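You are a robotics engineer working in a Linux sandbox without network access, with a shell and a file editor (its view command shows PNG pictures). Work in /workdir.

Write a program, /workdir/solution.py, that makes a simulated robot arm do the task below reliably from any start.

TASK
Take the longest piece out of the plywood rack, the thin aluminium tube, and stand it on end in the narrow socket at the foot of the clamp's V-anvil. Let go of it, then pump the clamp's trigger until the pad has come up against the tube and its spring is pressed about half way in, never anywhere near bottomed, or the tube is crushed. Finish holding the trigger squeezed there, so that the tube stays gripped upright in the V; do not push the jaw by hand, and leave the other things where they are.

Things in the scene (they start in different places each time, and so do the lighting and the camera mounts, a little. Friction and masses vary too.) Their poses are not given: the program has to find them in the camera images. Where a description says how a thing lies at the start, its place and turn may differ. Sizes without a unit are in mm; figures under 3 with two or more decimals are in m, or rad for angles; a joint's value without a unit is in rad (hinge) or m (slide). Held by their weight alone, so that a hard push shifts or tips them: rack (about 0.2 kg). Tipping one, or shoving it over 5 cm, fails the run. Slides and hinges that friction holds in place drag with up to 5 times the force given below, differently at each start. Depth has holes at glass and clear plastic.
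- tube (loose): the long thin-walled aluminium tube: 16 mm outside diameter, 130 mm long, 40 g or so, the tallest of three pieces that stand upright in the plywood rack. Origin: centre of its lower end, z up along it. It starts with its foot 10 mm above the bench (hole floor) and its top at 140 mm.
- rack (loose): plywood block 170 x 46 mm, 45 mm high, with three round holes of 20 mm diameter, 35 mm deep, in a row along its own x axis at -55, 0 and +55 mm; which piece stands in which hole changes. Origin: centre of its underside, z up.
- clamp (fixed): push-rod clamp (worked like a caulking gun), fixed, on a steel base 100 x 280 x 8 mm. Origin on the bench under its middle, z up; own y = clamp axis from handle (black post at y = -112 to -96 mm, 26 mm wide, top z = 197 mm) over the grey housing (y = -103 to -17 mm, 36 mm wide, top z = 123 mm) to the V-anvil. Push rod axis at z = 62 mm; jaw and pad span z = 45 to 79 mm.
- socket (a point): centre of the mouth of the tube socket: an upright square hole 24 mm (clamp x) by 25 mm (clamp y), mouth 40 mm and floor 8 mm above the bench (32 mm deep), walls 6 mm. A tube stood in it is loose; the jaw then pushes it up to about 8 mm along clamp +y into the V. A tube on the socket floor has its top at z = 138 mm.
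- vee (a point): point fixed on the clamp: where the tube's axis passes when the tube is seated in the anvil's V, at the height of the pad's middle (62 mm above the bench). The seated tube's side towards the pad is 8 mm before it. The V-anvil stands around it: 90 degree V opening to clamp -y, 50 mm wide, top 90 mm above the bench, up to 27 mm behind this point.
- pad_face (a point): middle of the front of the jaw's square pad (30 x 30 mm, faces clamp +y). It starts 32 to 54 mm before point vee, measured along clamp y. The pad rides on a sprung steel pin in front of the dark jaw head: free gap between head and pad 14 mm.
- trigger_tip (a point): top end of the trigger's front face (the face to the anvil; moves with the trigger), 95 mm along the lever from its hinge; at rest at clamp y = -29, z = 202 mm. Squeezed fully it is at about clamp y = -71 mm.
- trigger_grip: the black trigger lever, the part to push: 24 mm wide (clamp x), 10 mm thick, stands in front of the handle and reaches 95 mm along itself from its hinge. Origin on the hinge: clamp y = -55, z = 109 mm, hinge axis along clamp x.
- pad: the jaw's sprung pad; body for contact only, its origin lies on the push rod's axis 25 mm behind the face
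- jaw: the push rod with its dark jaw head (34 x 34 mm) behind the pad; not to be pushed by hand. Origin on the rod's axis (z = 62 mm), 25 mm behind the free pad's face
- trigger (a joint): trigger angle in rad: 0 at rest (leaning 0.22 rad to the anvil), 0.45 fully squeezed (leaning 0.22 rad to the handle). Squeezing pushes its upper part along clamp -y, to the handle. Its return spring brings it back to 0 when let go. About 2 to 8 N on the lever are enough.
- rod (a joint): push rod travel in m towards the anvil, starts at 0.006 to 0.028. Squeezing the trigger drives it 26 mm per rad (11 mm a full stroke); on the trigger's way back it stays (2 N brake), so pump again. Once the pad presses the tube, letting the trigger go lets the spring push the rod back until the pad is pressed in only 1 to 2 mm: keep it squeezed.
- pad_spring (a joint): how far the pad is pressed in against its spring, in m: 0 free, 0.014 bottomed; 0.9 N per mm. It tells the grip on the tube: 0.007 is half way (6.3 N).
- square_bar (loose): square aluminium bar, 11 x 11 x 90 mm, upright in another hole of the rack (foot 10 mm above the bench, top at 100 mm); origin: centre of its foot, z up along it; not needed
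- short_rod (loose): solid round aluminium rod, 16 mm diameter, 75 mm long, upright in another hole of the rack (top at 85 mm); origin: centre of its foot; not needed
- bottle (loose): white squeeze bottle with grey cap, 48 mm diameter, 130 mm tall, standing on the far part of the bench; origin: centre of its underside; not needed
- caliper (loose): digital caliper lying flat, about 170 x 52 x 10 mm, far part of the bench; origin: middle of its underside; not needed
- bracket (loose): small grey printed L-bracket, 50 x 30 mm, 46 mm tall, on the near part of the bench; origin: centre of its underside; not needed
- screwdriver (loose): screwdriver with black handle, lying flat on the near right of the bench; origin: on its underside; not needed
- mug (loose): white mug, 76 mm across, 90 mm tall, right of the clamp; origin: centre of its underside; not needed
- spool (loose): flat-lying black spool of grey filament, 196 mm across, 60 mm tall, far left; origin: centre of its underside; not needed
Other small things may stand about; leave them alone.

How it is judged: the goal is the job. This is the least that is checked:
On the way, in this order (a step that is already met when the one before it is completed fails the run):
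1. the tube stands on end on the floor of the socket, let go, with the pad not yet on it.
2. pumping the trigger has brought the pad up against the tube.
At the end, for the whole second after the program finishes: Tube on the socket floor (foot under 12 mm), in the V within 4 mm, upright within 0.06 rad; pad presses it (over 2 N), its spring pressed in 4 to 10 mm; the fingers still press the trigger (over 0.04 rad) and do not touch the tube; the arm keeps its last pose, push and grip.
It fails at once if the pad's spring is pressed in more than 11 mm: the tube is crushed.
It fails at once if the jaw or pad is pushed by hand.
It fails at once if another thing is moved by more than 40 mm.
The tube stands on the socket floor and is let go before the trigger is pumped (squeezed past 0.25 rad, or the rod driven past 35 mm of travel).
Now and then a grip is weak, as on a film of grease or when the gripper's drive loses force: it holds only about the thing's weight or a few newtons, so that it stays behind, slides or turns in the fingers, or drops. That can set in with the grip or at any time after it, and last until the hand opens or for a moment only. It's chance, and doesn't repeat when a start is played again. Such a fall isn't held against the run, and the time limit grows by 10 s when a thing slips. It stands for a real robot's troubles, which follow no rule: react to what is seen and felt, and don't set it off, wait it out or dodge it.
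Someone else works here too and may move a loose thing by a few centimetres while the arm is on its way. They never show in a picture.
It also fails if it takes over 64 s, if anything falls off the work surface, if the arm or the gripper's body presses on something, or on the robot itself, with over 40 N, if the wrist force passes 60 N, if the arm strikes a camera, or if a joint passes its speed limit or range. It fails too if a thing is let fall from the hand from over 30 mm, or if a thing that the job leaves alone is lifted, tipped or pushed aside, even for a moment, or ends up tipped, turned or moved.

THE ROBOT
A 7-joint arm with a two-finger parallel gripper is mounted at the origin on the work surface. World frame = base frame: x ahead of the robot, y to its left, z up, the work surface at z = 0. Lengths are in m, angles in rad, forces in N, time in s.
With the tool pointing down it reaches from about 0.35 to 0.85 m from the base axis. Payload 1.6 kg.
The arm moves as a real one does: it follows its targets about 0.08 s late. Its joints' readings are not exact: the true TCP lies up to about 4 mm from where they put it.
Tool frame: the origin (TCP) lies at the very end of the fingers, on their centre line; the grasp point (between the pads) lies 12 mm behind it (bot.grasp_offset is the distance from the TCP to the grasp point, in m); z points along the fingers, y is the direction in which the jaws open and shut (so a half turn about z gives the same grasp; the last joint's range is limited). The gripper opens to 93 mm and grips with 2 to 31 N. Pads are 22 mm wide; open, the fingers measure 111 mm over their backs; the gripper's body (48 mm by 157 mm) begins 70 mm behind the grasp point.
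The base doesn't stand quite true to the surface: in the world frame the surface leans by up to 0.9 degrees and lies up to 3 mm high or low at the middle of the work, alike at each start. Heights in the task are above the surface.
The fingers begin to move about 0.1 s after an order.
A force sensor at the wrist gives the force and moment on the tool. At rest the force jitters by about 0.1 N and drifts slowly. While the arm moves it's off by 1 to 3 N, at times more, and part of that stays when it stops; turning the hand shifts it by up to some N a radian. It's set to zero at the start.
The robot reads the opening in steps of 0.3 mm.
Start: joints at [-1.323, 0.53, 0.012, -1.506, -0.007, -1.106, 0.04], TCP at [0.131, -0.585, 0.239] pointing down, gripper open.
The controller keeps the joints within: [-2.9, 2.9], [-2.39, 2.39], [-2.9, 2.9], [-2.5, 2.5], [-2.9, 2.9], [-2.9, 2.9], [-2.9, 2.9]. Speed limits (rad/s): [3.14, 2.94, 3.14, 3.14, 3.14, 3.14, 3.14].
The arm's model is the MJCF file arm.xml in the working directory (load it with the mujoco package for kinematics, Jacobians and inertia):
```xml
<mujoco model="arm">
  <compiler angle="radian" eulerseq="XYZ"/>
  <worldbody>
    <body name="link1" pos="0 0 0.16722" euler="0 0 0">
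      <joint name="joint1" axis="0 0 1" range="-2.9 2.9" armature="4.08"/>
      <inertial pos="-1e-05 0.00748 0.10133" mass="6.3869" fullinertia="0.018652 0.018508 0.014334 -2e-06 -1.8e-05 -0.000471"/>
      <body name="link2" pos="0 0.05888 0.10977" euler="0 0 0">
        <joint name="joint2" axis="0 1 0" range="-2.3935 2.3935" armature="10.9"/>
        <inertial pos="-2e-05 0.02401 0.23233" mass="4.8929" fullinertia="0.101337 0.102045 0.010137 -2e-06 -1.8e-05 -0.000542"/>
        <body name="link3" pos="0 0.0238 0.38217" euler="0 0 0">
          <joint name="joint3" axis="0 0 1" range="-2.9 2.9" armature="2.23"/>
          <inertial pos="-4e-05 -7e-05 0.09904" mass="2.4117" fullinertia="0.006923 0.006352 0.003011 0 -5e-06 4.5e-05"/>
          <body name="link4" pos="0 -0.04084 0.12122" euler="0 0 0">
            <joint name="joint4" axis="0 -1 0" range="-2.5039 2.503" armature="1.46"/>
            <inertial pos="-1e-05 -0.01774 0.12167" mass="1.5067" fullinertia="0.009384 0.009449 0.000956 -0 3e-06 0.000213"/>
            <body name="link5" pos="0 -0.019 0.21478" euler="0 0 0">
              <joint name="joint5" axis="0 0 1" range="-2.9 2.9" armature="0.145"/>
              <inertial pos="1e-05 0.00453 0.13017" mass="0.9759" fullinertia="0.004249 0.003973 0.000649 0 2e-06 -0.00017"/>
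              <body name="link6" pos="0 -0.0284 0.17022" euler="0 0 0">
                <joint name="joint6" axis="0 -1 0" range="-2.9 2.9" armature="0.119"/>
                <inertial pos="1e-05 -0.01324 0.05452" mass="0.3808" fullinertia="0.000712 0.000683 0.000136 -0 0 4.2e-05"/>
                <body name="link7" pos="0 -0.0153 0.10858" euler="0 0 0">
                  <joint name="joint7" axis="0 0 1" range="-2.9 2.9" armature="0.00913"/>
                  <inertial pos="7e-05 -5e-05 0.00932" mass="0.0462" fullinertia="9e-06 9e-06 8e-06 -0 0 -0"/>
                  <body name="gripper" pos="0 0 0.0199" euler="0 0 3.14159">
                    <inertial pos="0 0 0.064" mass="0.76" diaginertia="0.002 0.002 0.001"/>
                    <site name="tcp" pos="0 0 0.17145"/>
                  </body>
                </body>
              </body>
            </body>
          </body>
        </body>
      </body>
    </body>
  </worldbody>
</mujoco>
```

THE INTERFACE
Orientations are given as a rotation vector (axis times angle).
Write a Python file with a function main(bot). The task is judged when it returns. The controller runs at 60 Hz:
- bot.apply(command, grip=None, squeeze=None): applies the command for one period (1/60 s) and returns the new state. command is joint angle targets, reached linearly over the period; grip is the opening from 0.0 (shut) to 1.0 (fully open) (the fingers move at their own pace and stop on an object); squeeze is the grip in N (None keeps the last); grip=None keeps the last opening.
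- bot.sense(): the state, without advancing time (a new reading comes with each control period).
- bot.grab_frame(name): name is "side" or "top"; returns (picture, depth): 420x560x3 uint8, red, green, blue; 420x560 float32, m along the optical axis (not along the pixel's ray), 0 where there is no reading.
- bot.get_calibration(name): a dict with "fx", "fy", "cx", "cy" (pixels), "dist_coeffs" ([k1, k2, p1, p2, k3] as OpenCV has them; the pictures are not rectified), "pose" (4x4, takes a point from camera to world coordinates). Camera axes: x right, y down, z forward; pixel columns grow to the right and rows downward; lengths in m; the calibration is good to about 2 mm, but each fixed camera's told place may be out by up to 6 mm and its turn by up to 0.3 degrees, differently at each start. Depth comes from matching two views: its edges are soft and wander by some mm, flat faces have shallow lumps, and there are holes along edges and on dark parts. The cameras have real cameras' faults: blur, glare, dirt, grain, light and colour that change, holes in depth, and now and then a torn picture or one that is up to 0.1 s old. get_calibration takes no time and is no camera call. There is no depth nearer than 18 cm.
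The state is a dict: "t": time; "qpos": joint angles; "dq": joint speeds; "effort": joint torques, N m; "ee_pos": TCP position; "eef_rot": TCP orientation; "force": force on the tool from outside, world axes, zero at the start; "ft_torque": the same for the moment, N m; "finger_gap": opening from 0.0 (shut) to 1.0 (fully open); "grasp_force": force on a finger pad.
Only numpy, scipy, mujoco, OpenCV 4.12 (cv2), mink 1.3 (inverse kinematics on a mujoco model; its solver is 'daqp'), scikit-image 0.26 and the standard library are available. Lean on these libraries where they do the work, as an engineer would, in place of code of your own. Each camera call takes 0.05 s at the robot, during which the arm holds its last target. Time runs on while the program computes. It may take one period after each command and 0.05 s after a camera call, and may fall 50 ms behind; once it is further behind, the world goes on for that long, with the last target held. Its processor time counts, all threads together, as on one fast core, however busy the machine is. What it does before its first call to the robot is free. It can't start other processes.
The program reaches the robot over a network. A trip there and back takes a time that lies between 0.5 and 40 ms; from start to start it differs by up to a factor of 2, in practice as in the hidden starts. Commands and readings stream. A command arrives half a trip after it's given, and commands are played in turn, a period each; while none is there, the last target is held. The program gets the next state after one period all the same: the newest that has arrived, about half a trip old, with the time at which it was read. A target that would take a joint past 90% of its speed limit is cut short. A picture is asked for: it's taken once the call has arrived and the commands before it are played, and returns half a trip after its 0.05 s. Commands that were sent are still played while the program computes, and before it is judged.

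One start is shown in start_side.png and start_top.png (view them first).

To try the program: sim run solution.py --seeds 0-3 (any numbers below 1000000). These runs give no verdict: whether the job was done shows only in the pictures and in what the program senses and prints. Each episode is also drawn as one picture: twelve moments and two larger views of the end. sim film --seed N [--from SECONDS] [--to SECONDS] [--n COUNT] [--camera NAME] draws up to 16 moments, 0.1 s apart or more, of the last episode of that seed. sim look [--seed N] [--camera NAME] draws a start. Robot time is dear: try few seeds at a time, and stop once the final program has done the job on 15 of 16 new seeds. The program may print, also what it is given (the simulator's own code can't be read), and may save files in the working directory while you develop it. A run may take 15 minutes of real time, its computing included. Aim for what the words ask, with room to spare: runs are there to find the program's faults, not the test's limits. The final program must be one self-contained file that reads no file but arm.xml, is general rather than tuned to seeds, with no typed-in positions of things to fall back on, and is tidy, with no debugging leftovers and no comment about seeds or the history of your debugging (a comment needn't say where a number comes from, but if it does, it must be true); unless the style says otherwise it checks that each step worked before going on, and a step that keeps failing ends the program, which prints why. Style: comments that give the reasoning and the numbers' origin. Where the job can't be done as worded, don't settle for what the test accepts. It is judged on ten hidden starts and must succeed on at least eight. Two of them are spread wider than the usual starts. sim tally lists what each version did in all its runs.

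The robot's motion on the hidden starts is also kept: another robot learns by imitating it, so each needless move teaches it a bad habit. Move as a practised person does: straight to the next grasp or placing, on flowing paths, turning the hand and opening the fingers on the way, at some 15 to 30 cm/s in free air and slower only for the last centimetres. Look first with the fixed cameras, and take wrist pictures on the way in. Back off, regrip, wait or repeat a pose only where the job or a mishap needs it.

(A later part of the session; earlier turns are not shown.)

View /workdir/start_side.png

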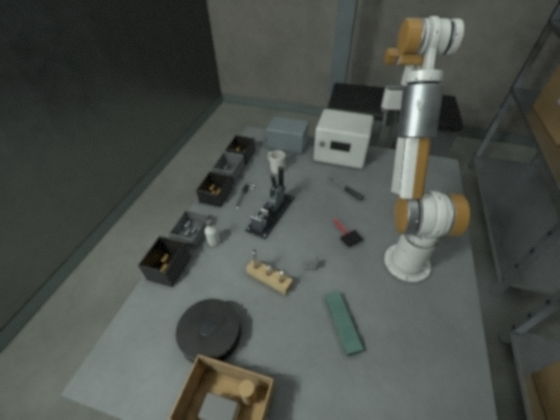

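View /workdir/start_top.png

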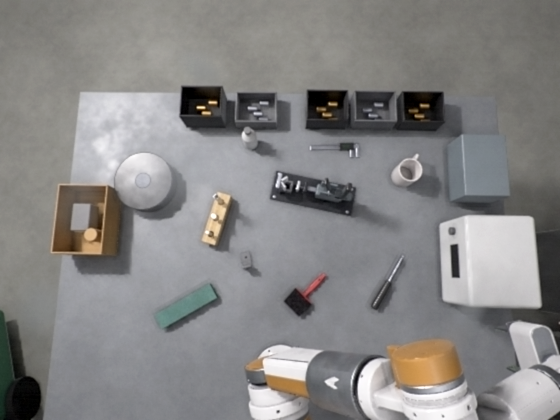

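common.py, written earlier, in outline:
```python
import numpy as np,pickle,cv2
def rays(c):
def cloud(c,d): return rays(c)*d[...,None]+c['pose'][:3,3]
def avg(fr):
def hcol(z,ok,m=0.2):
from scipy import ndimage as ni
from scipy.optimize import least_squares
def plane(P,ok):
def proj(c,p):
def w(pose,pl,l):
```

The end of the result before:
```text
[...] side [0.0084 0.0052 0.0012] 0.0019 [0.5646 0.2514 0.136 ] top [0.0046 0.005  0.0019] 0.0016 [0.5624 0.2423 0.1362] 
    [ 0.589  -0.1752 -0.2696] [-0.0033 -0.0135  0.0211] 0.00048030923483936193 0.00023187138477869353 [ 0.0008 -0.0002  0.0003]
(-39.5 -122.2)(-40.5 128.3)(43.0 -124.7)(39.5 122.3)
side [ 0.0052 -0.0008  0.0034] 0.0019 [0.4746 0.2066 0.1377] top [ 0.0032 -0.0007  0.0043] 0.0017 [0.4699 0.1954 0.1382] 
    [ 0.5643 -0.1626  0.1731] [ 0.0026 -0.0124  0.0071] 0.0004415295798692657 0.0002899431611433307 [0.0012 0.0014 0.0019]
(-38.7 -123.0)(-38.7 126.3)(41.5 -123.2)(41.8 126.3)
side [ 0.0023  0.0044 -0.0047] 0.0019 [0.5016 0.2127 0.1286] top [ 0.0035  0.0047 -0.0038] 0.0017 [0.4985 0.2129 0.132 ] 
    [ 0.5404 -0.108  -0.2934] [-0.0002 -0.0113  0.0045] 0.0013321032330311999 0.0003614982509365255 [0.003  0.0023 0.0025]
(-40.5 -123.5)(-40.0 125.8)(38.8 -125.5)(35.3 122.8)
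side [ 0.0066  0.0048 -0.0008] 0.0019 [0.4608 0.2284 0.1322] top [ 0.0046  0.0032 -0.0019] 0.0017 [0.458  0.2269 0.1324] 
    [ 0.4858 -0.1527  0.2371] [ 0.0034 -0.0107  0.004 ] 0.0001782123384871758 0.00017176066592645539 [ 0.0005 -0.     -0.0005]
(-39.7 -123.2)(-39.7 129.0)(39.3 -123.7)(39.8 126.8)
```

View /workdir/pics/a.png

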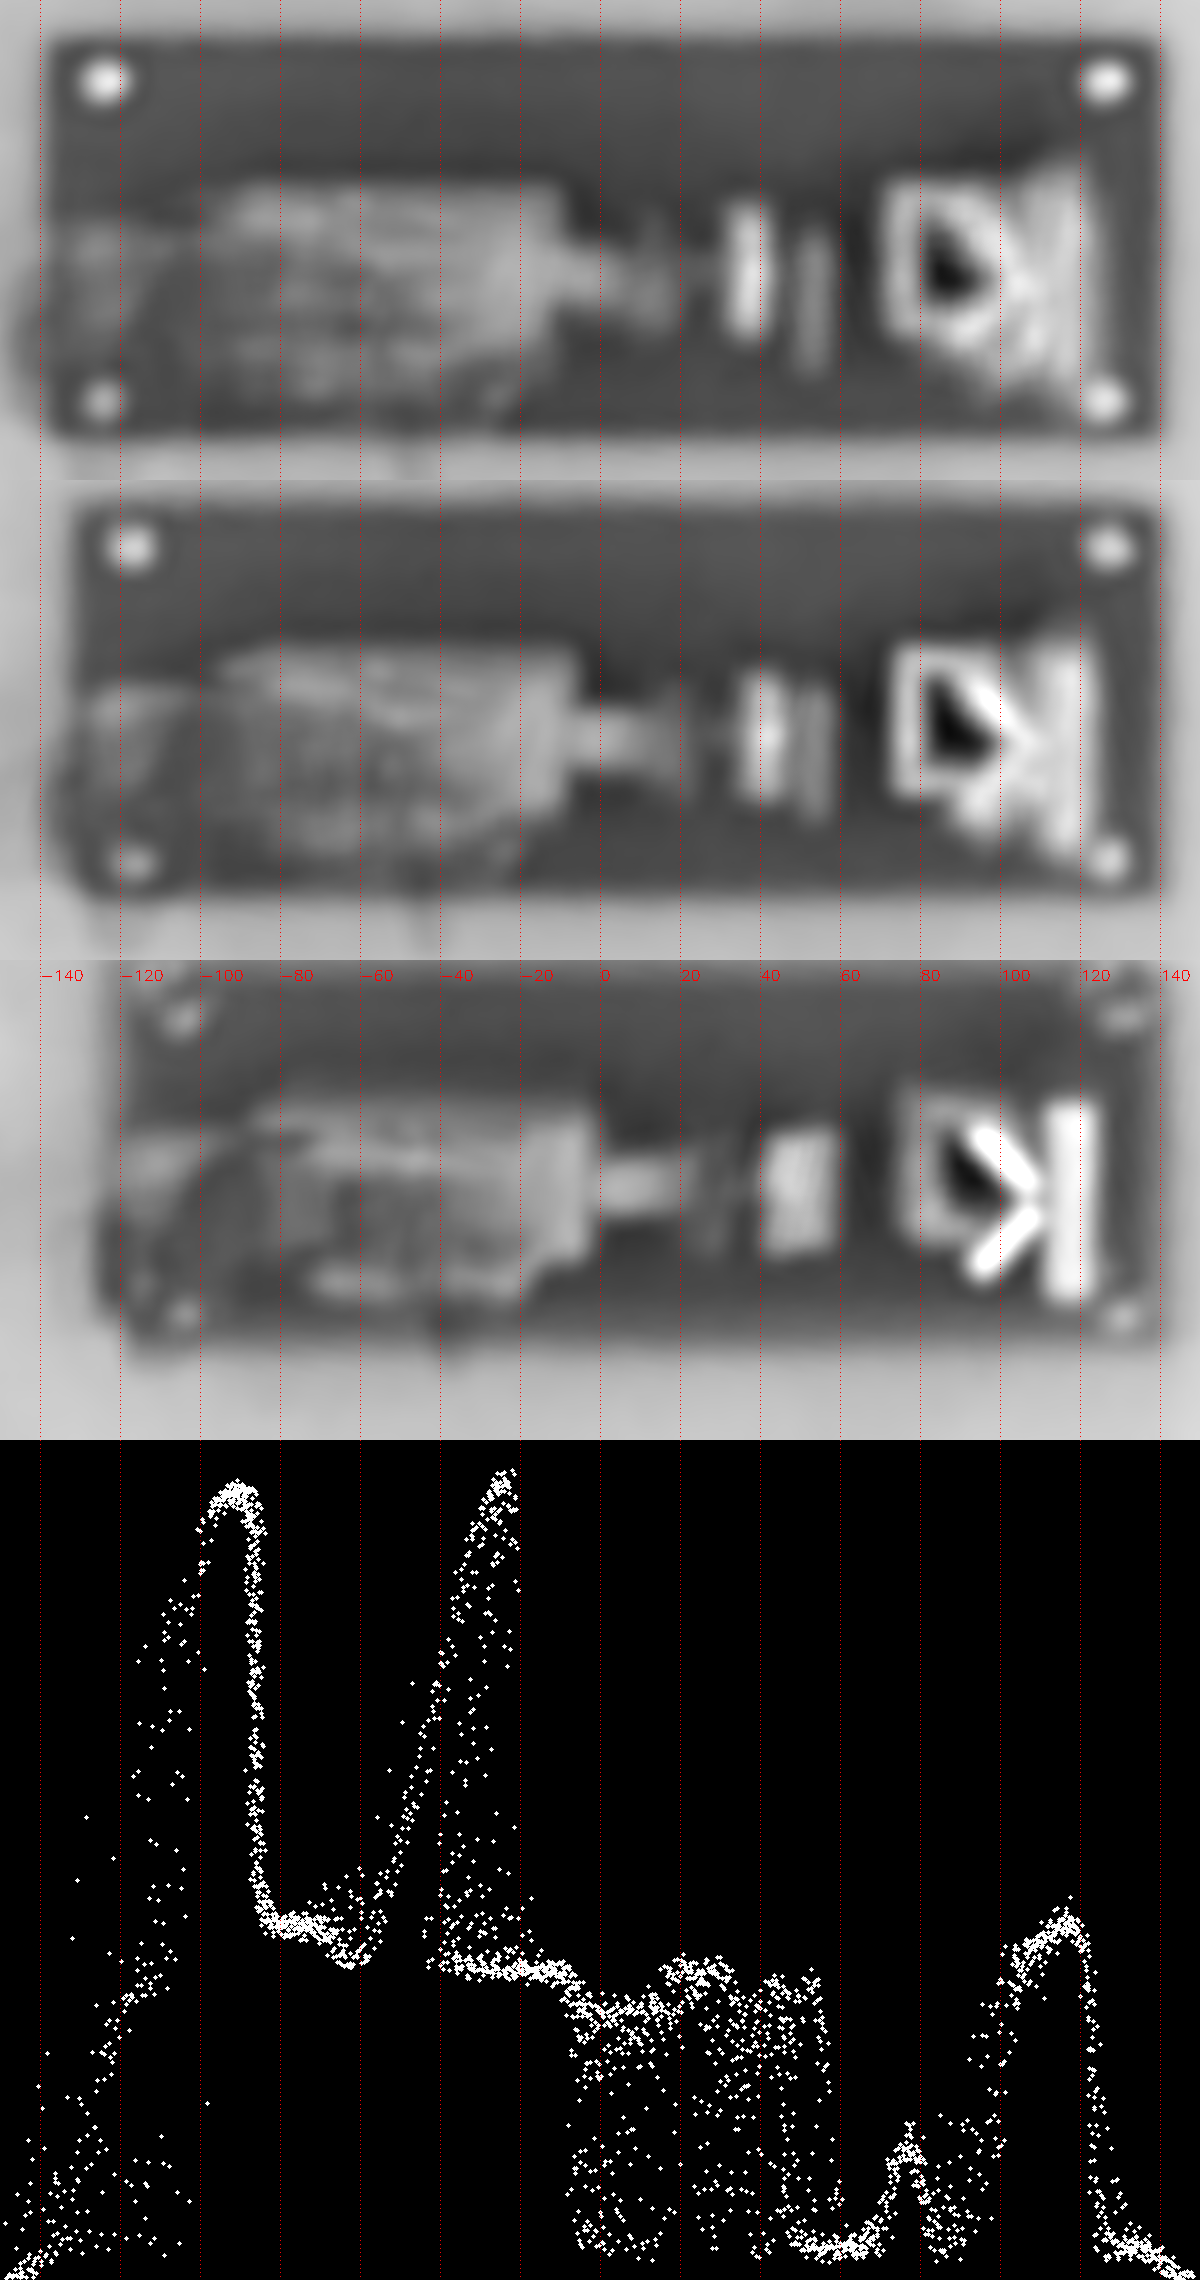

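```bash
cd /workdir; cat common.py > p1.py; cat >> p1.py <<'E'
import mujoco,mink
from scipy.spatial.transform import Rotation as Ro
class Arm:
    def __init__(s,bot):
        s.bot=bot;m=mujoco.MjModel.from_xml_path('arm.xml');s.c=mink.Configuration(m);s.s=bot.sense();s.c.update(s.s['qpos'])
        s.t=mink.FrameTask('tcp','site',1.,.5);s.p=mink.PostureTask(m,cost=np.array([0,0,.1,0,0,0,0]))
        R=Ro.from_rotvec(s.s['eef_rot']).as_matrix();s.x=np.r_[s.s['ee_pos'],np.arctan2(R[1,0],R[0,0]),s.s['qpos'][2]];s.log=[];s.fr=[]
    def step(s,x,**k):
        s.x=x;R=Ro.from_euler('xz',[np.pi,x[3]]).as_matrix()
        s.t.set_target(mink.SE3.from_rotation_and_translation(mink.SO3.from_matrix(R),x[:3]));s.p.set_target(np.full(7,x[4]))
        for _ in range(2): s.c.integrate_inplace(mink.solve_ik(s.c,[s.t,s.p],1.,'daqp',1e-8),1.)
        s.s=s.bot.apply(s.c.q,**k);s.log.append((x,s.s))
    def move(s,way,**k):
        P=[s.x]
        for x,v in way:
            d=x-P[-1];n=int(max(np.linalg.norm(d[:3])/v,abs(d[3])/1.5,abs(d[4])/.8)*60)+1;P+=list(np.linspace(P[-1],x,n+1)[1:])
        h=np.hanning(27);P=ni.convolve1d(np.pad(P,((12,12),(0,0)),'edge'),h/h.sum(),axis=0,mode='nearest')
        for x in P:s.step(x,**k)
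    def snap(s,tag):
        for _ in range(10):s.step(s.x)
        s.fr.append(dict(tag=tag,s=s.s,**{n:[s.bot.grab_frame(n) for _ in range(3)] for n in('top','side')}))
def main(bot):
    a=Arm(bot);a.snap('start');cal={n:bot.get_calibration(n) for n in('top','side')};print(a.x)
    c=cal['top'];im,dep=avg(a.fr[0]['top']);P=cloud(c,dep);pl,sd=plane(P,dep>0)
    H=P[...,2]-(pl[0]*(P[...,0]-.55)+pl[1]*P[...,1]+pl[2])
    print('box',np.median(P[250:270,480:500].reshape(-1,3),0))
    m=(H>.125)&(H<.15)&(P[...,1]>.15)&(P[...,1]<.45)&(P[...,0]>.4)&(P[...,0]<.72);T=P[m].mean(0)
    m=(H>.06)&(H<.22)&(abs(P[...,0]-.55)<.2)&(abs(P[...,1]+.15)<.2);l,k=ni.label(m);m=l==np.argmax(np.bincount(l[m]))
    p=P[m&(H<.13)][:,:2];u=np.linalg.svd(p-p.mean(0),full_matrices=False)[2][0];u*=np.sign(u[1])
    o=P[m&(H>.185)][:,:2];o=o[(o-o.mean(0))@u<0].mean(0)+.104*u;yaw=np.arctan2(-u[0],u[1])
    a.move([(a.x+[0,.03,.06,0,0],.3),(np.r_[.42,-.1,.3,-.5,0],.3),(np.r_[T[:2],.22,0,0],.3),(np.r_[T[:2],.165,0,0],.2)],grip=.55);a.snap('hoverY')
    a.move([(np.r_[T[:2],.165,-np.pi/2,0],.2)]);a.snap('hoverX')
    S=o+u*.082
    a.move([(np.r_[S,.2,yaw,0],.25)],grip=.17);a.snap('sockY')
    a.move([(np.r_[S,.17,yaw,0],.03),(np.r_[S+u*.02,.17,yaw,0],.02)]);a.snap('sockY')
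    S=o+u*.0
    a.move([(np.r_[S,.23,yaw-np.pi/2,0],.25)],grip=0);a.snap('trigX')
    S=o-u*.05
    a.move([(np.r_[S,.23,yaw-np.pi/2,0],.08)],grip=0);a.snap('trigX2')
    pickle.dump(dict(cal=cal,fr=a.fr,log=a.log),open('/workdir/data/p_%.5f.pkl'%c['pose'][0,3],'wb'))
E
sim run p1.py --seeds 3-4
cat > v.py <<'E'
from common import *
import glob
rows=[]
for f in sorted(glob.glob('data/p_*')):
  d=pickle.load(open(f,'rb'))
  for n in('top','side'):
    r=[]
    for fr in d['fr'][1:]:
      c=d['cal'][n];im,dep=avg(fr[n]);P=cloud(c,dep);u,v=proj(c,fr['s']['ee_pos']).astype(int)
      sl=np.s_[v-55:v+50,u-50:u+50];a=im[sl];a=np.clip((a/np.percentile(a,99.5))**.7*255,0,255).astype('uint8')[...,::-1]
      r.append(np.vstack([cv2.resize(a,None,fx=3,fy=3,interpolation=2),cv2.resize(hcol(P[...,2],dep>0,.4)[sl],None,fx=3,fy=3,interpolation=0)]))
    rows.append(np.hstack(r))
cv2.imwrite('pics/a.png',np.vstack(rows[:2]));cv2.imwrite('pics/b.png',np.vstack(rows[2:]))
np.set_printoptions(precision=2,suppress=True,linewidth=150)
for x,s in d['log'][::14]: print('%.2f'%s['t'],x[:4]*[1e3,1e3,1e3,1],(s['ee_pos']-x[:3])*1e3,s['force'],s['ft_torque'],round(s['finger_gap'],2))
E
python v.py
```

View /workdir/pics/a.png

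View /workdir/pics/b.png

```text
seed 3: stopped at 16.05 s: the program stopped with an error, or used up its computing time (16.05 s, 0.08 s of it while the program computed)
  peaks (forces smoothed over 0.04 s; joint_speed as a share of its limit): {'wrist_N': 1.32, 'joint_speed': 0.63}
  printed:
    Traceback (most recent call last):
      File "/workdir/p1.py", line 68, in main
        pickle.dump(dict(cal=cal,fr=a.fr,log=a.log),open('/workdir/data/p_%.5f.pkl'%c['pose'][0,3],'wb'))
        ~~~~~~~~~~~^^^^^^^^^^^^^^^^^^^^^^^^^^^^^^^^^^^^^^^^^^^^^^^^^^^^^^^^^^^^^^^^^^^^^^^^^^^^^^^^^^^^^^
    OSError: [Errno 27] File too large
    [ 0.13139338 -0.58512881  0.2378596  -1.35000106  0.01187102]
    box [ 0.34878954 -0.60345469  0.20439932]
seed 4: stopped at 15.55 s: the program stopped with an error, or used up its computing time (15.55 s)
  peaks (forces smoothed over 0.04 s; joint_speed as a share of its limit): {'wrist_N': 1.31, 'joint_speed': 0.56}
  printed:
    Traceback (most recent call last):
      File "/workdir/p1.py", line 68, in main
        pickle.dump(dict(cal=cal,fr=a.fr,log=a.log),open('/workdir/data/p_%.5f.pkl'%c['pose'][0,3],'wb'))
        ~~~~~~~~~~~^^^^^^^^^^^^^^^^^^^^^^^^^^^^^^^^^^^^^^^^^^^^^^^^^^^^^^^^^^^^^^^^^^^^^^^^^^^^^^^^^^^^^^
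    OSError: [Errno 27] File too large
    [ 0.13139353 -0.58512942  0.23785985 -1.34999654  0.01187204]
    box [ 0.35805149 -0.60231728  0.19198842]
seed 3 drawn, picture: /workdir/pics/film_8_3.png
seed 4 drawn, picture: /workdir/pics/film_8_4.png
2 run
Traceback (most recent call last):
  File "/workdir/v.py", line 5, in <module>
    d=pickle.load(open(f,'rb'))
_pickle.UnpicklingError: pickle data was truncated
```

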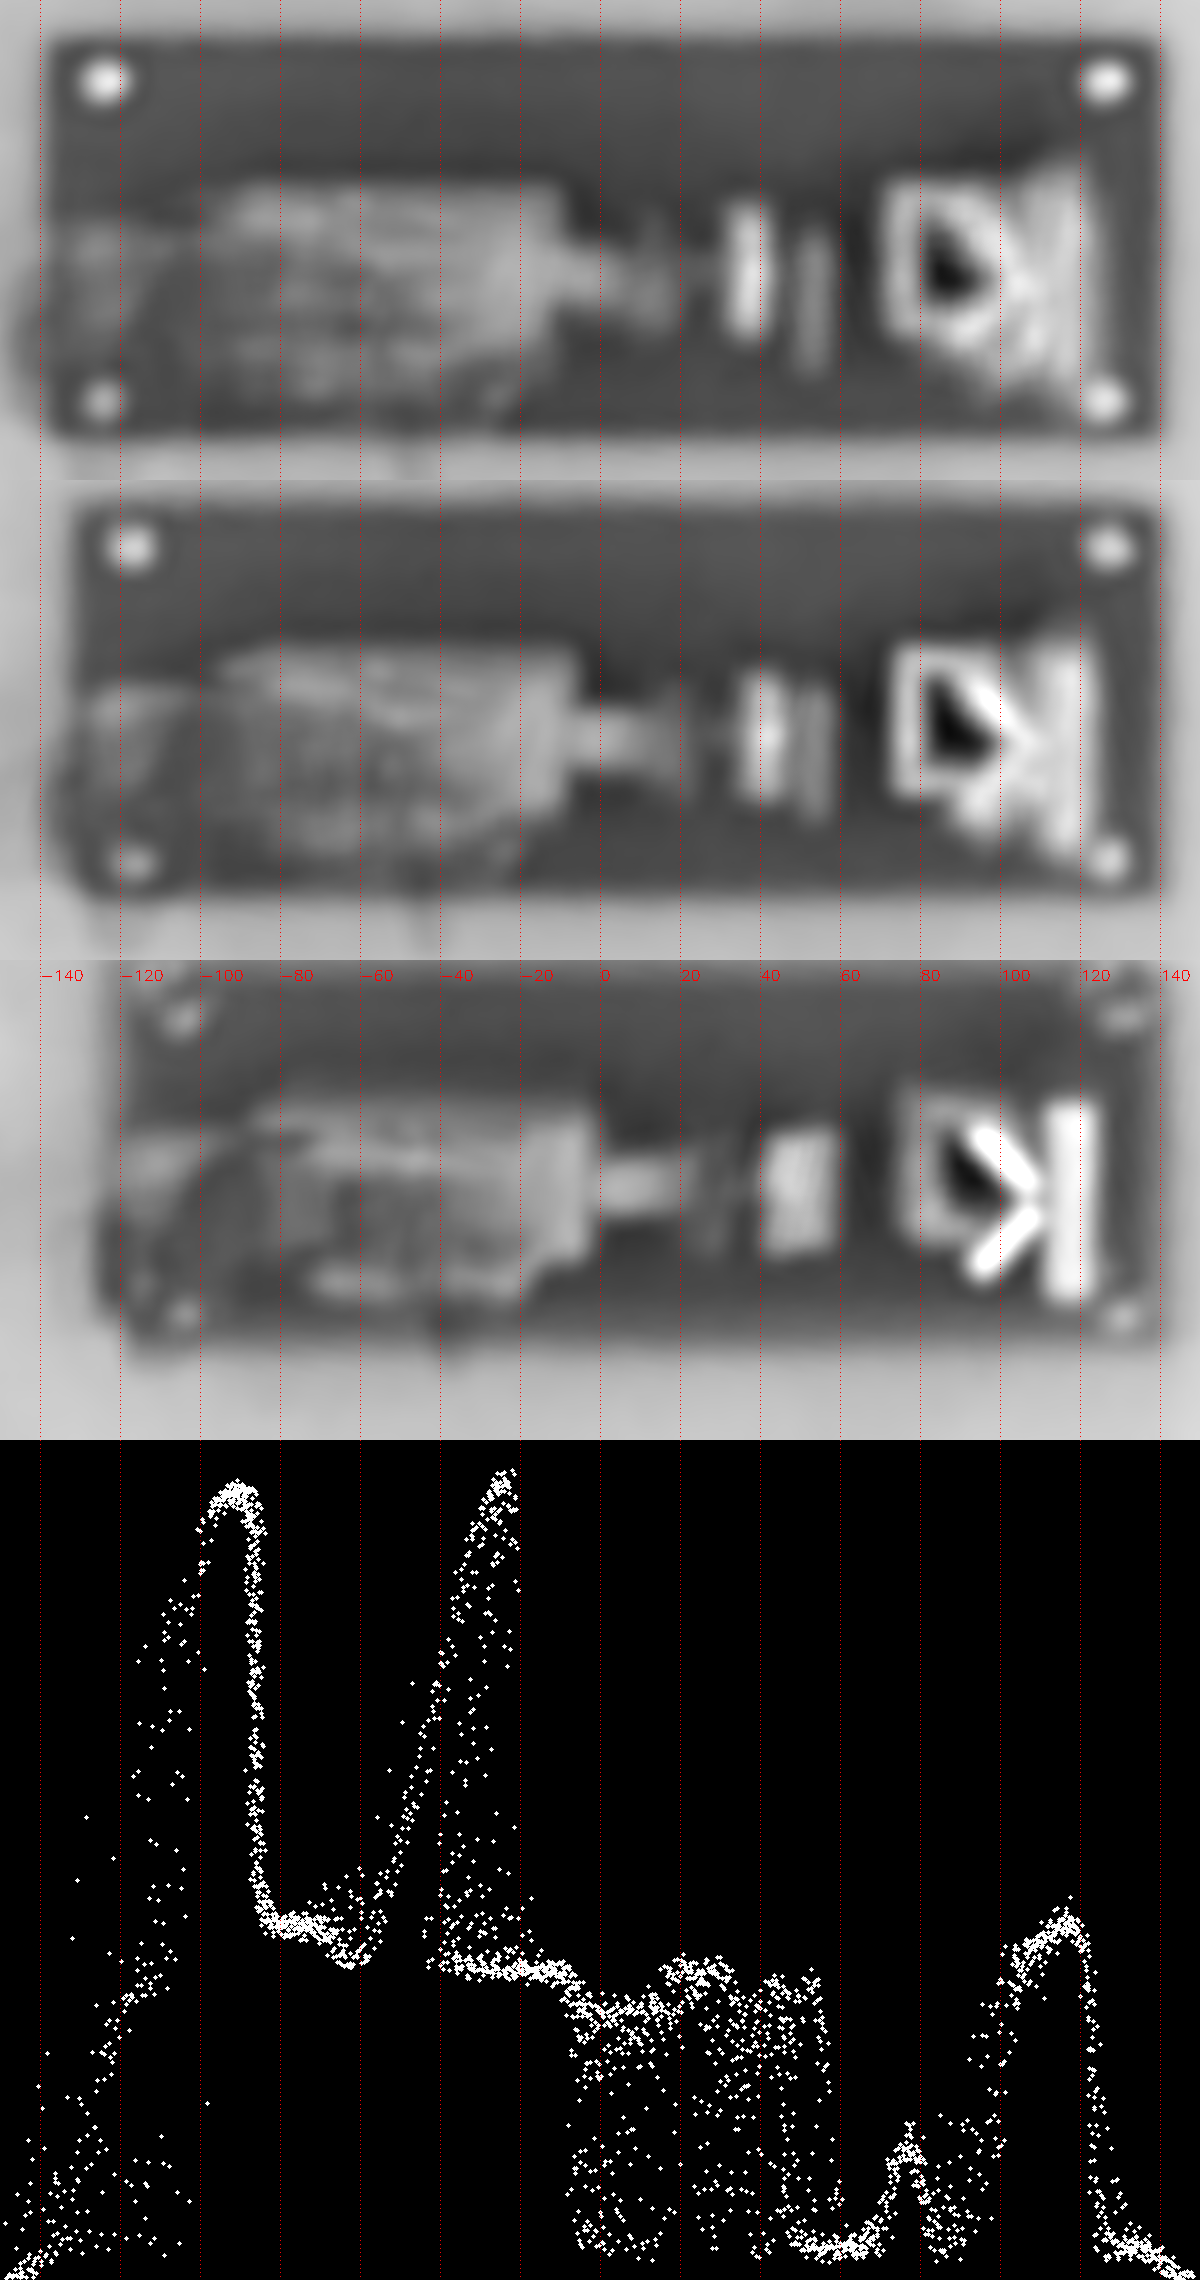

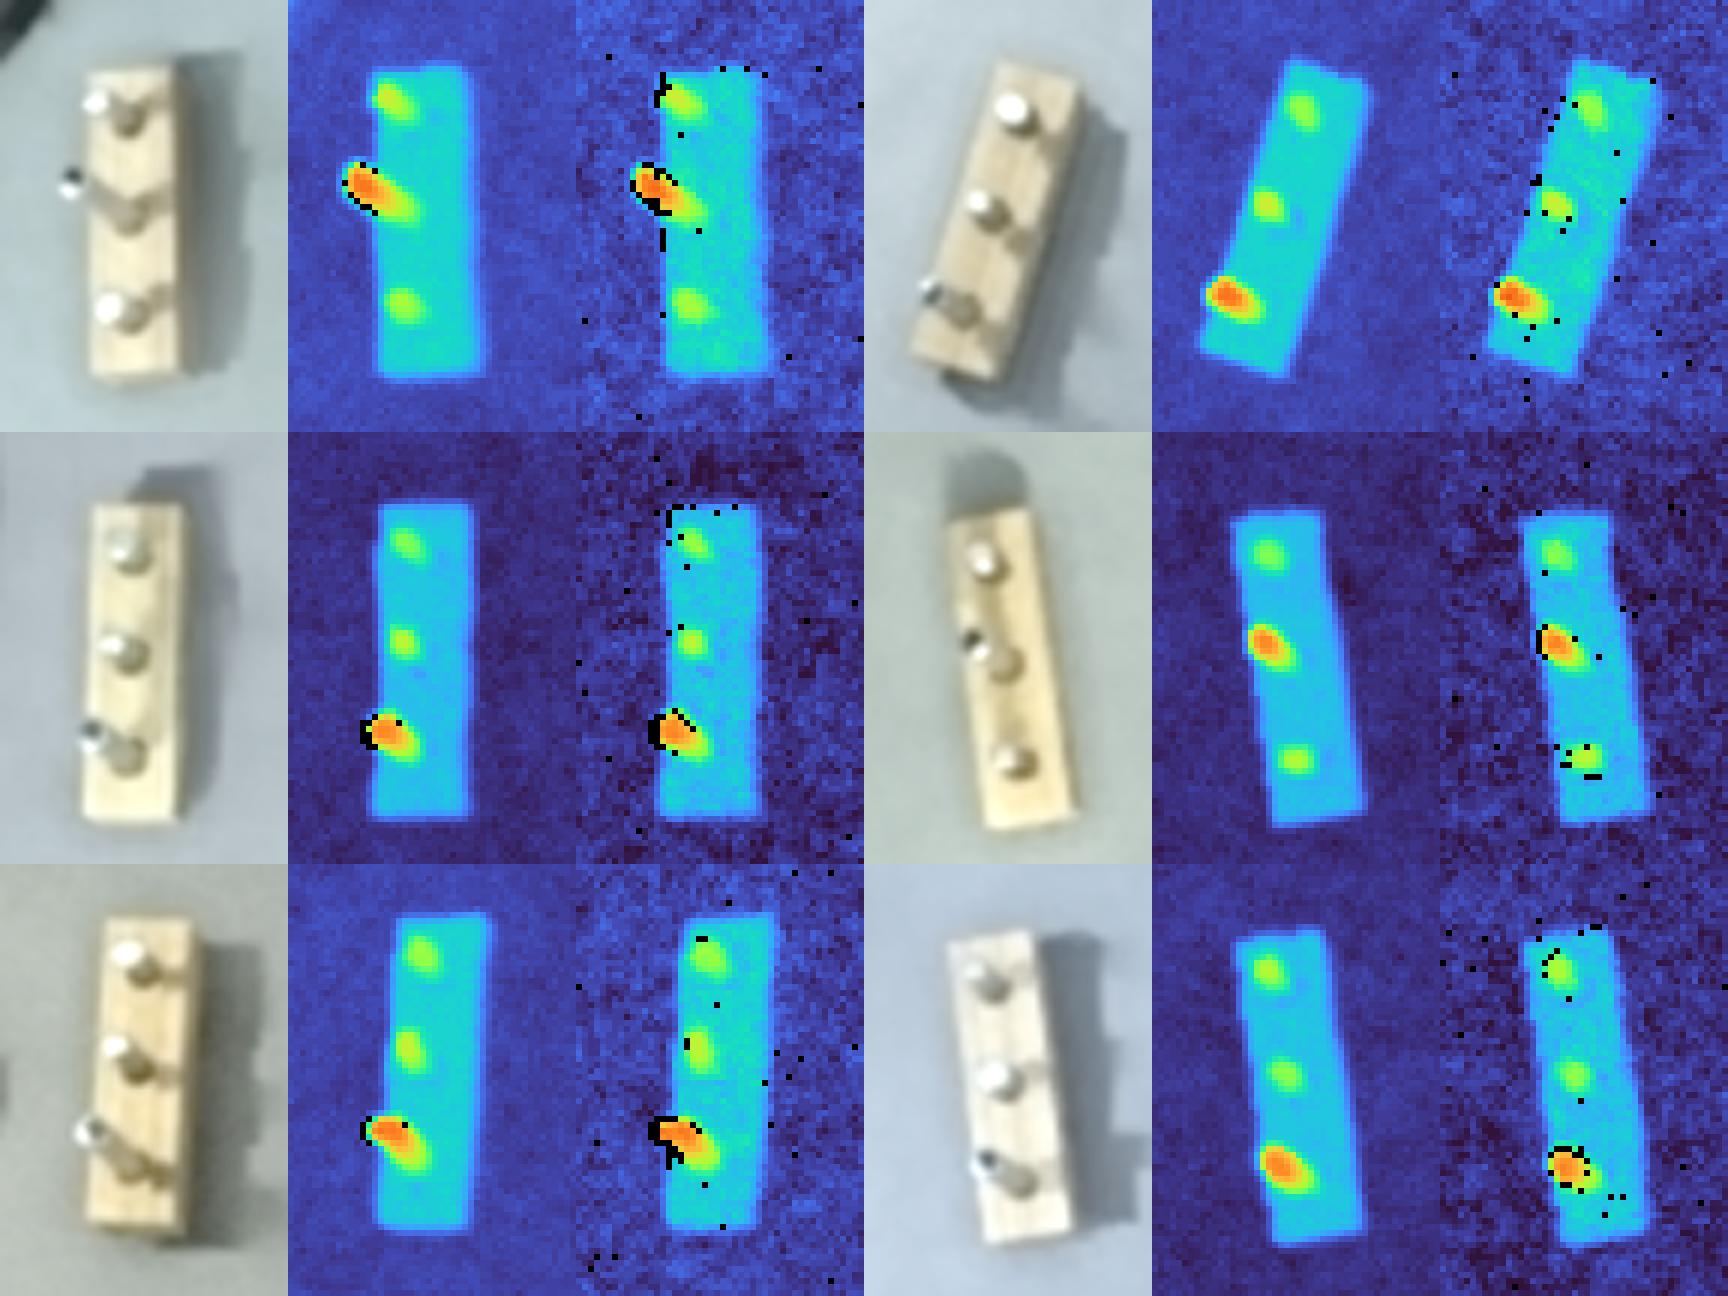

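```bash
cd /workdir; ls -l data/p_*; rm data/p_*; sed -i "s/^    pickle.dump(dict(cal/    for f in a.fr:\n        for n in cal:\n            i,d=avg(f[n]);f[n]=[(i.astype('uint8'),d.astype('f4'))]\n&/" p1.py; sim run p1.py --seeds 2-3 && python v.py
```

```text
-rw-r--r-- 1 agent agent 67108864 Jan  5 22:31 data/p_0.33305.pkl
-rw-r--r-- 1 agent agent 67108864 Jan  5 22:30 data/p_0.34304.pkl
seed 2: ran (17.95 s, 0.19 s of it while the program computed)
  peaks (forces smoothed over 0.04 s; joint_speed as a share of its limit): {'wrist_N': 1.32, 'joint_speed': 0.48}
  printed:
    [ 0.13139425 -0.58512948  0.23785957 -1.34999642  0.01187245]
    box [ 0.35459827 -0.54975269  0.19812027]
seed 3: ran (17.53 s, 0.27 s of it while the program computed)
  peaks (forces smoothed over 0.04 s; joint_speed as a share of its limit): {'wrist_N': 1.31, 'joint_speed': 0.63}
  printed:
    [ 0.13139338 -0.58512881  0.2378596  -1.35000106  0.01187102]
    box [ 0.34878954 -0.60345469  0.20439932]
seed 2 drawn, picture: /workdir/pics/film_10_2.png
seed 3 drawn, picture: /workdir/pics/film_10_3.png
2 run
0.01 [ 131.39 -585.13  237.86   -1.35] [-0.  0. -0.] [-0.01  0.27 -0.3 ] [-0.01  0.    0.01] 1.0
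0.73 [ 131.39 -585.01  238.09   -1.35] [ 0.   -0.12 -0.25] [ 0.04 -0.07 -0.09] [-0.   -0.    0.01] 1.0
0.97 [ 131.54 -571.73  264.21   -1.35] [ -0.8   -8.42 -19.33] [-0.32 -0.08 -1.79] [-0.03 -0.01  0.  ] 0.59
1.20 [ 147.96 -529.43  297.12   -1.3 ] [-11.64 -22.3   -5.56] [-0.57 -0.82  0.42] [-0.03  0.04  0.01] 0.55
1.43 [ 184.84 -470.85  298.26   -1.19] [-15.89 -24.15   2.08] [0.86 0.53 0.99] [ 0.02  0.   -0.  ] 0.55
1.67 [ 222.25 -411.85  298.53   -1.08] [-15.54 -23.81   1.55] [-0.98  0.06  0.45] [-0.    0.   -0.01] 0.55
1.90 [ 259.66 -352.85  298.81   -0.97] [-15.58 -23.85   1.55] [-0.05 -1.19 -1.79] [-0.01  0.01 -0.02] 0.55
2.13 [ 297.07 -293.85  299.09   -0.86] [-15.62 -23.9    1.55] [-0.88 -0.73  0.73] [0.02 0.01 0.03] 0.55
2.37 [ 334.49 -234.85  299.37   -0.75] [-15.63 -23.94   1.56] [0.51 1.2  0.19] [ 0.    0.02 -0.  ] 0.55
2.60 [ 371.9  -175.85  299.64   -0.64] [-16.05 -23.76   1.37] [-0.31  0.06 -1.68] [ 0.02 -0.02  0.  ] 0.55
2.83 [ 408.34 -116.57  299.24   -0.53] [-15.32 -24.06   2.14] [0.03 0.31 0.61] [ 0.01 -0.    0.01] 0.55
3.07 [427.95 -52.39 287.09  -0.42] [ -5.4  -26.97   8.38] [-1.27 -1.56  0.96] [-0.   -0.01 -0.02] 0.55
3.30 [439.11  14.25 269.03  -0.31] [ -4.83 -27.26   9.63] [ 0.09 -0.38 -0.39] [0.01 0.02 0.01] 0.55
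3.53 [450.26  80.9  250.97  -0.19] [ -5.85 -27.39   8.97] [-1.27  1.12 -0.44] [-0.01  0.02  0.01] 0.55
3.77 [461.41 147.51 232.89  -0.08] [ -5.67 -27.44   9.06] [0.1  0.24 1.41] [-0.    0.01 -0.01] 0.55
4.00 [468.96 192.67 206.05  -0.  ] [ -2.28 -11.02  15.56] [-0.2  -0.26  1.15] [ 0.06 -0.    0.01] 0.55
4.23 [469.38 195.15 169.74   0.  ] [-0.07  1.08 13.2 ] [ 0.45  0.41 -0.93] [-0. -0.  0.] 0.55
4.47 [469.38 195.15 165.     0.  ] [-0.48  0.19  0.07] [-0.69  0.16 -0.02] [0.01 0.01 0.01] 0.55
5.13 [469.38 195.15 165.    -0.01] [-0.04  0.    0.1 ] [-0.55 -0.2  -0.14] [-0.01 -0.   -0.01] 0.55
5.37 [469.38 195.15 165.    -0.2 ] [-0.04 -0.06  0.02] [0.19 0.13 0.37] [-0.    0.01  0.02] 0.55
5.60 [469.38 195.15 165.    -0.55] [-0.04 -0.06  0.02] [-0.43  0.11 -0.02] [ 0.01 -0.01 -0.01] 0.55
5.83 [469.38 195.15 165.    -0.9 ] [-0.04 -0.06  0.02] [-0.2  -0.03 -0.42] [-0.    0.    0.01] 0.55
6.07 [469.38 195.15 165.    -1.25] [-0.04 -0.06  0.02] [-0.31 -0.7   0.15] [ 0.   -0.01  0.01] 0.55
6.30 [469.38 195.15 165.    -1.53] [-0.04 -0.06  0.02] [-0.49  0.1   0.12] [-0.    0.   -0.01] 0.55
6.53 [469.38 195.15 165.    -1.57] [-0.04 -0.06  0.02] [-0.34 -0.07  0.14] [-0.  0.  0.] 0.55
7.20 [469.62 194.38 165.1   -1.57] [-0.29  0.7  -0.15] [-0.1   0.11  0.03] [-0.01 -0.01 -0.02] 0.55
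7.43 [478.99 164.36 169.09  -1.37] [-5.44 19.25 -3.12] [ 0.37  1.12 -1.06] [ 0.06  0.02 -0.  ] 0.18
7.67 [495.65 111.03 176.16  -1.02] [-7.08 22.22 -3.59] [-1.21 -1.54  0.21] [-0.    0.01 -0.01] 0.17
7.90 [512.37  57.5  183.26  -0.68] [-6.82 21.83 -3.2 ] [-1.81 -0.54  2.19] [-0.01 -0.01 -0.01] 0.17
8.13 [529.09   3.97 190.36  -0.33] [-6.72 21.82 -2.73] [-1.19 -1.09  0.12] [-0.   -0.   -0.01] 0.17
8.37 [545.41 -48.29 197.29   0.01] [-6.36 20.54 -2.64] [-1.02 -0.85  1.12] [ 0.01  0.01 -0.  ] 0.17
8.60 [551.76 -68.6  199.99   0.14] [-0.28  1.18 -0.77] [-0.24 -0.6   0.41] [-0.06 -0.02 -0.  ] 0.17
9.27 [551.78 -68.68 200.     0.14] [0.15 0.07 0.07] [-0.87  0.09 -0.21] [ 0.  0. -0.] 0.17
9.50 [551.78 -68.68 198.49   0.14] [0.07 0.08 1.53] [-0.7  -0.25  0.1 ] [-0.    0.01 -0.  ] 0.17
9.73 [551.78 -68.68 192.13   0.14] [0.08 0.06 3.42] [-0.56 -0.41  0.17] [-0.    0.02 -0.01] 0.17
9.97 [551.78 -68.68 185.25   0.14] [-0.09  0.06  2.58] [-0.53 -0.59 -0.58] [ 0.01 -0.01 -0.02] 0.17
10.20 [551.78 -68.68 178.36   0.14] [0.01 0.1  2.74] [-0.97 -0.14  0.15] [ 0.   -0.01 -0.  ] 0.17
10.43 [551.75 -68.43 171.85   0.14] [ 0.04 -0.14  2.36] [-1.44 -0.05 -0.5 ] [ 0.    0.02 -0.  ] 0.17
10.67 [551.26 -65.11 170.     0.14] [ 0.08 -1.93 -0.18] [-0.76 -0.39 -0.36] [-0.02  0.01  0.  ] 0.17
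10.90 [550.6  -60.57 170.     0.14] [ 0.23 -1.72 -0.38] [-0.9  -0.49 -0.46] [ 0.01  0.03 -0.01] 0.17
11.13 [549.94 -56.03 170.     0.14] [ 0.29 -1.72 -0.  ] [-0.39 -0.02 -0.49] [-0.    0.01 -0.01] 0.17
11.37 [549.28 -51.5  170.     0.14] [ 0.27 -1.73 -0.02] [-0.58  0.19  0.1 ] [ 0.01  0.01 -0.01] 0.17
11.60 [548.91 -48.96 170.     0.14] [ 0.07 -0.38  0.02] [-0.79 -0.37 -0.4 ] [ 0.01  0.01 -0.  ] 0.17
11.83 [548.9  -48.89 170.     0.14] [0.02 0.1  0.03] [-0.89 -0.32 -0.28] [-0.   -0.01  0.  ] 0.17
12.50 [549.24 -51.24 171.4    0.11] [-0.32  2.43 -1.37] [-0.58 -0.07 -0.06] [0.01 0.01 0.  ] 0.06
12.73 [551.94 -69.72 182.38  -0.18] [-2.4  10.27 -6.42] [ 0.05  1.41 -0.63] [ 0.03 -0.   -0.  ] 0.01
12.97 [555.21 -92.15 195.71  -0.53] [-1.95  9.95 -6.03] [1.21 0.55 0.13] [-0.01  0.    0.01] 0.01
13.20 [ 558.48 -114.58  209.05   -0.88] [-1.93  9.93 -6.08] [-1.01  0.56 -0.42] [0.01 0.01 0.  ] 0.01
13.43 [ 561.74 -136.92  222.33   -1.23] [-1.87  9.87 -6.05] [ 0.4  -0.54  0.14] [ 0.01 -0.01 -0.01] 0.01
13.67 [ 563.57 -149.5   229.81   -1.42] [-0.48  2.98 -1.43] [-0.27 -0.85 -0.04] [-0.02  0.    0.01] 0.01
13.90 [ 563.62 -149.82  230.     -1.43] [-0.37  0.3   0.04] [-0.19 -0.02 -0.26] [ 0.01 -0.   -0.01] 0.01
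14.57 [ 563.9  -151.73  230.     -1.43] [-0.23  1.88  0.02] [ 0.02  0.06 -0.4 ] [ 0.02 -0.01 -0.  ] 0.01
14.80 [ 566.09 -166.75  230.     -1.43] [-0.98  7.47  0.28] [-0.01 -0.38 -0.07] [0.01 0.01 0.01] 0.01
15.03 [ 568.75 -184.98  230.     -1.43] [-1.08  6.87 -0.27] [-0.37 -0.35 -0.87] [-0.   -0.   -0.01] 0.01
15.27 [ 570.69 -198.3   230.     -1.43] [-0.47  3.21 -0.14] [-0.4  -0.61 -0.15] [-0.02 -0.02 -0.01] 0.01
15.50 [ 570.84 -199.3   230.     -1.43] [-0.1  -0.24 -0.33] [ 0.13  0.09 -0.17] [-0.01  0.01 -0.01] 0.01
```

View /workdir/pics/a.png

View /workdir/pics/film_10_2.png

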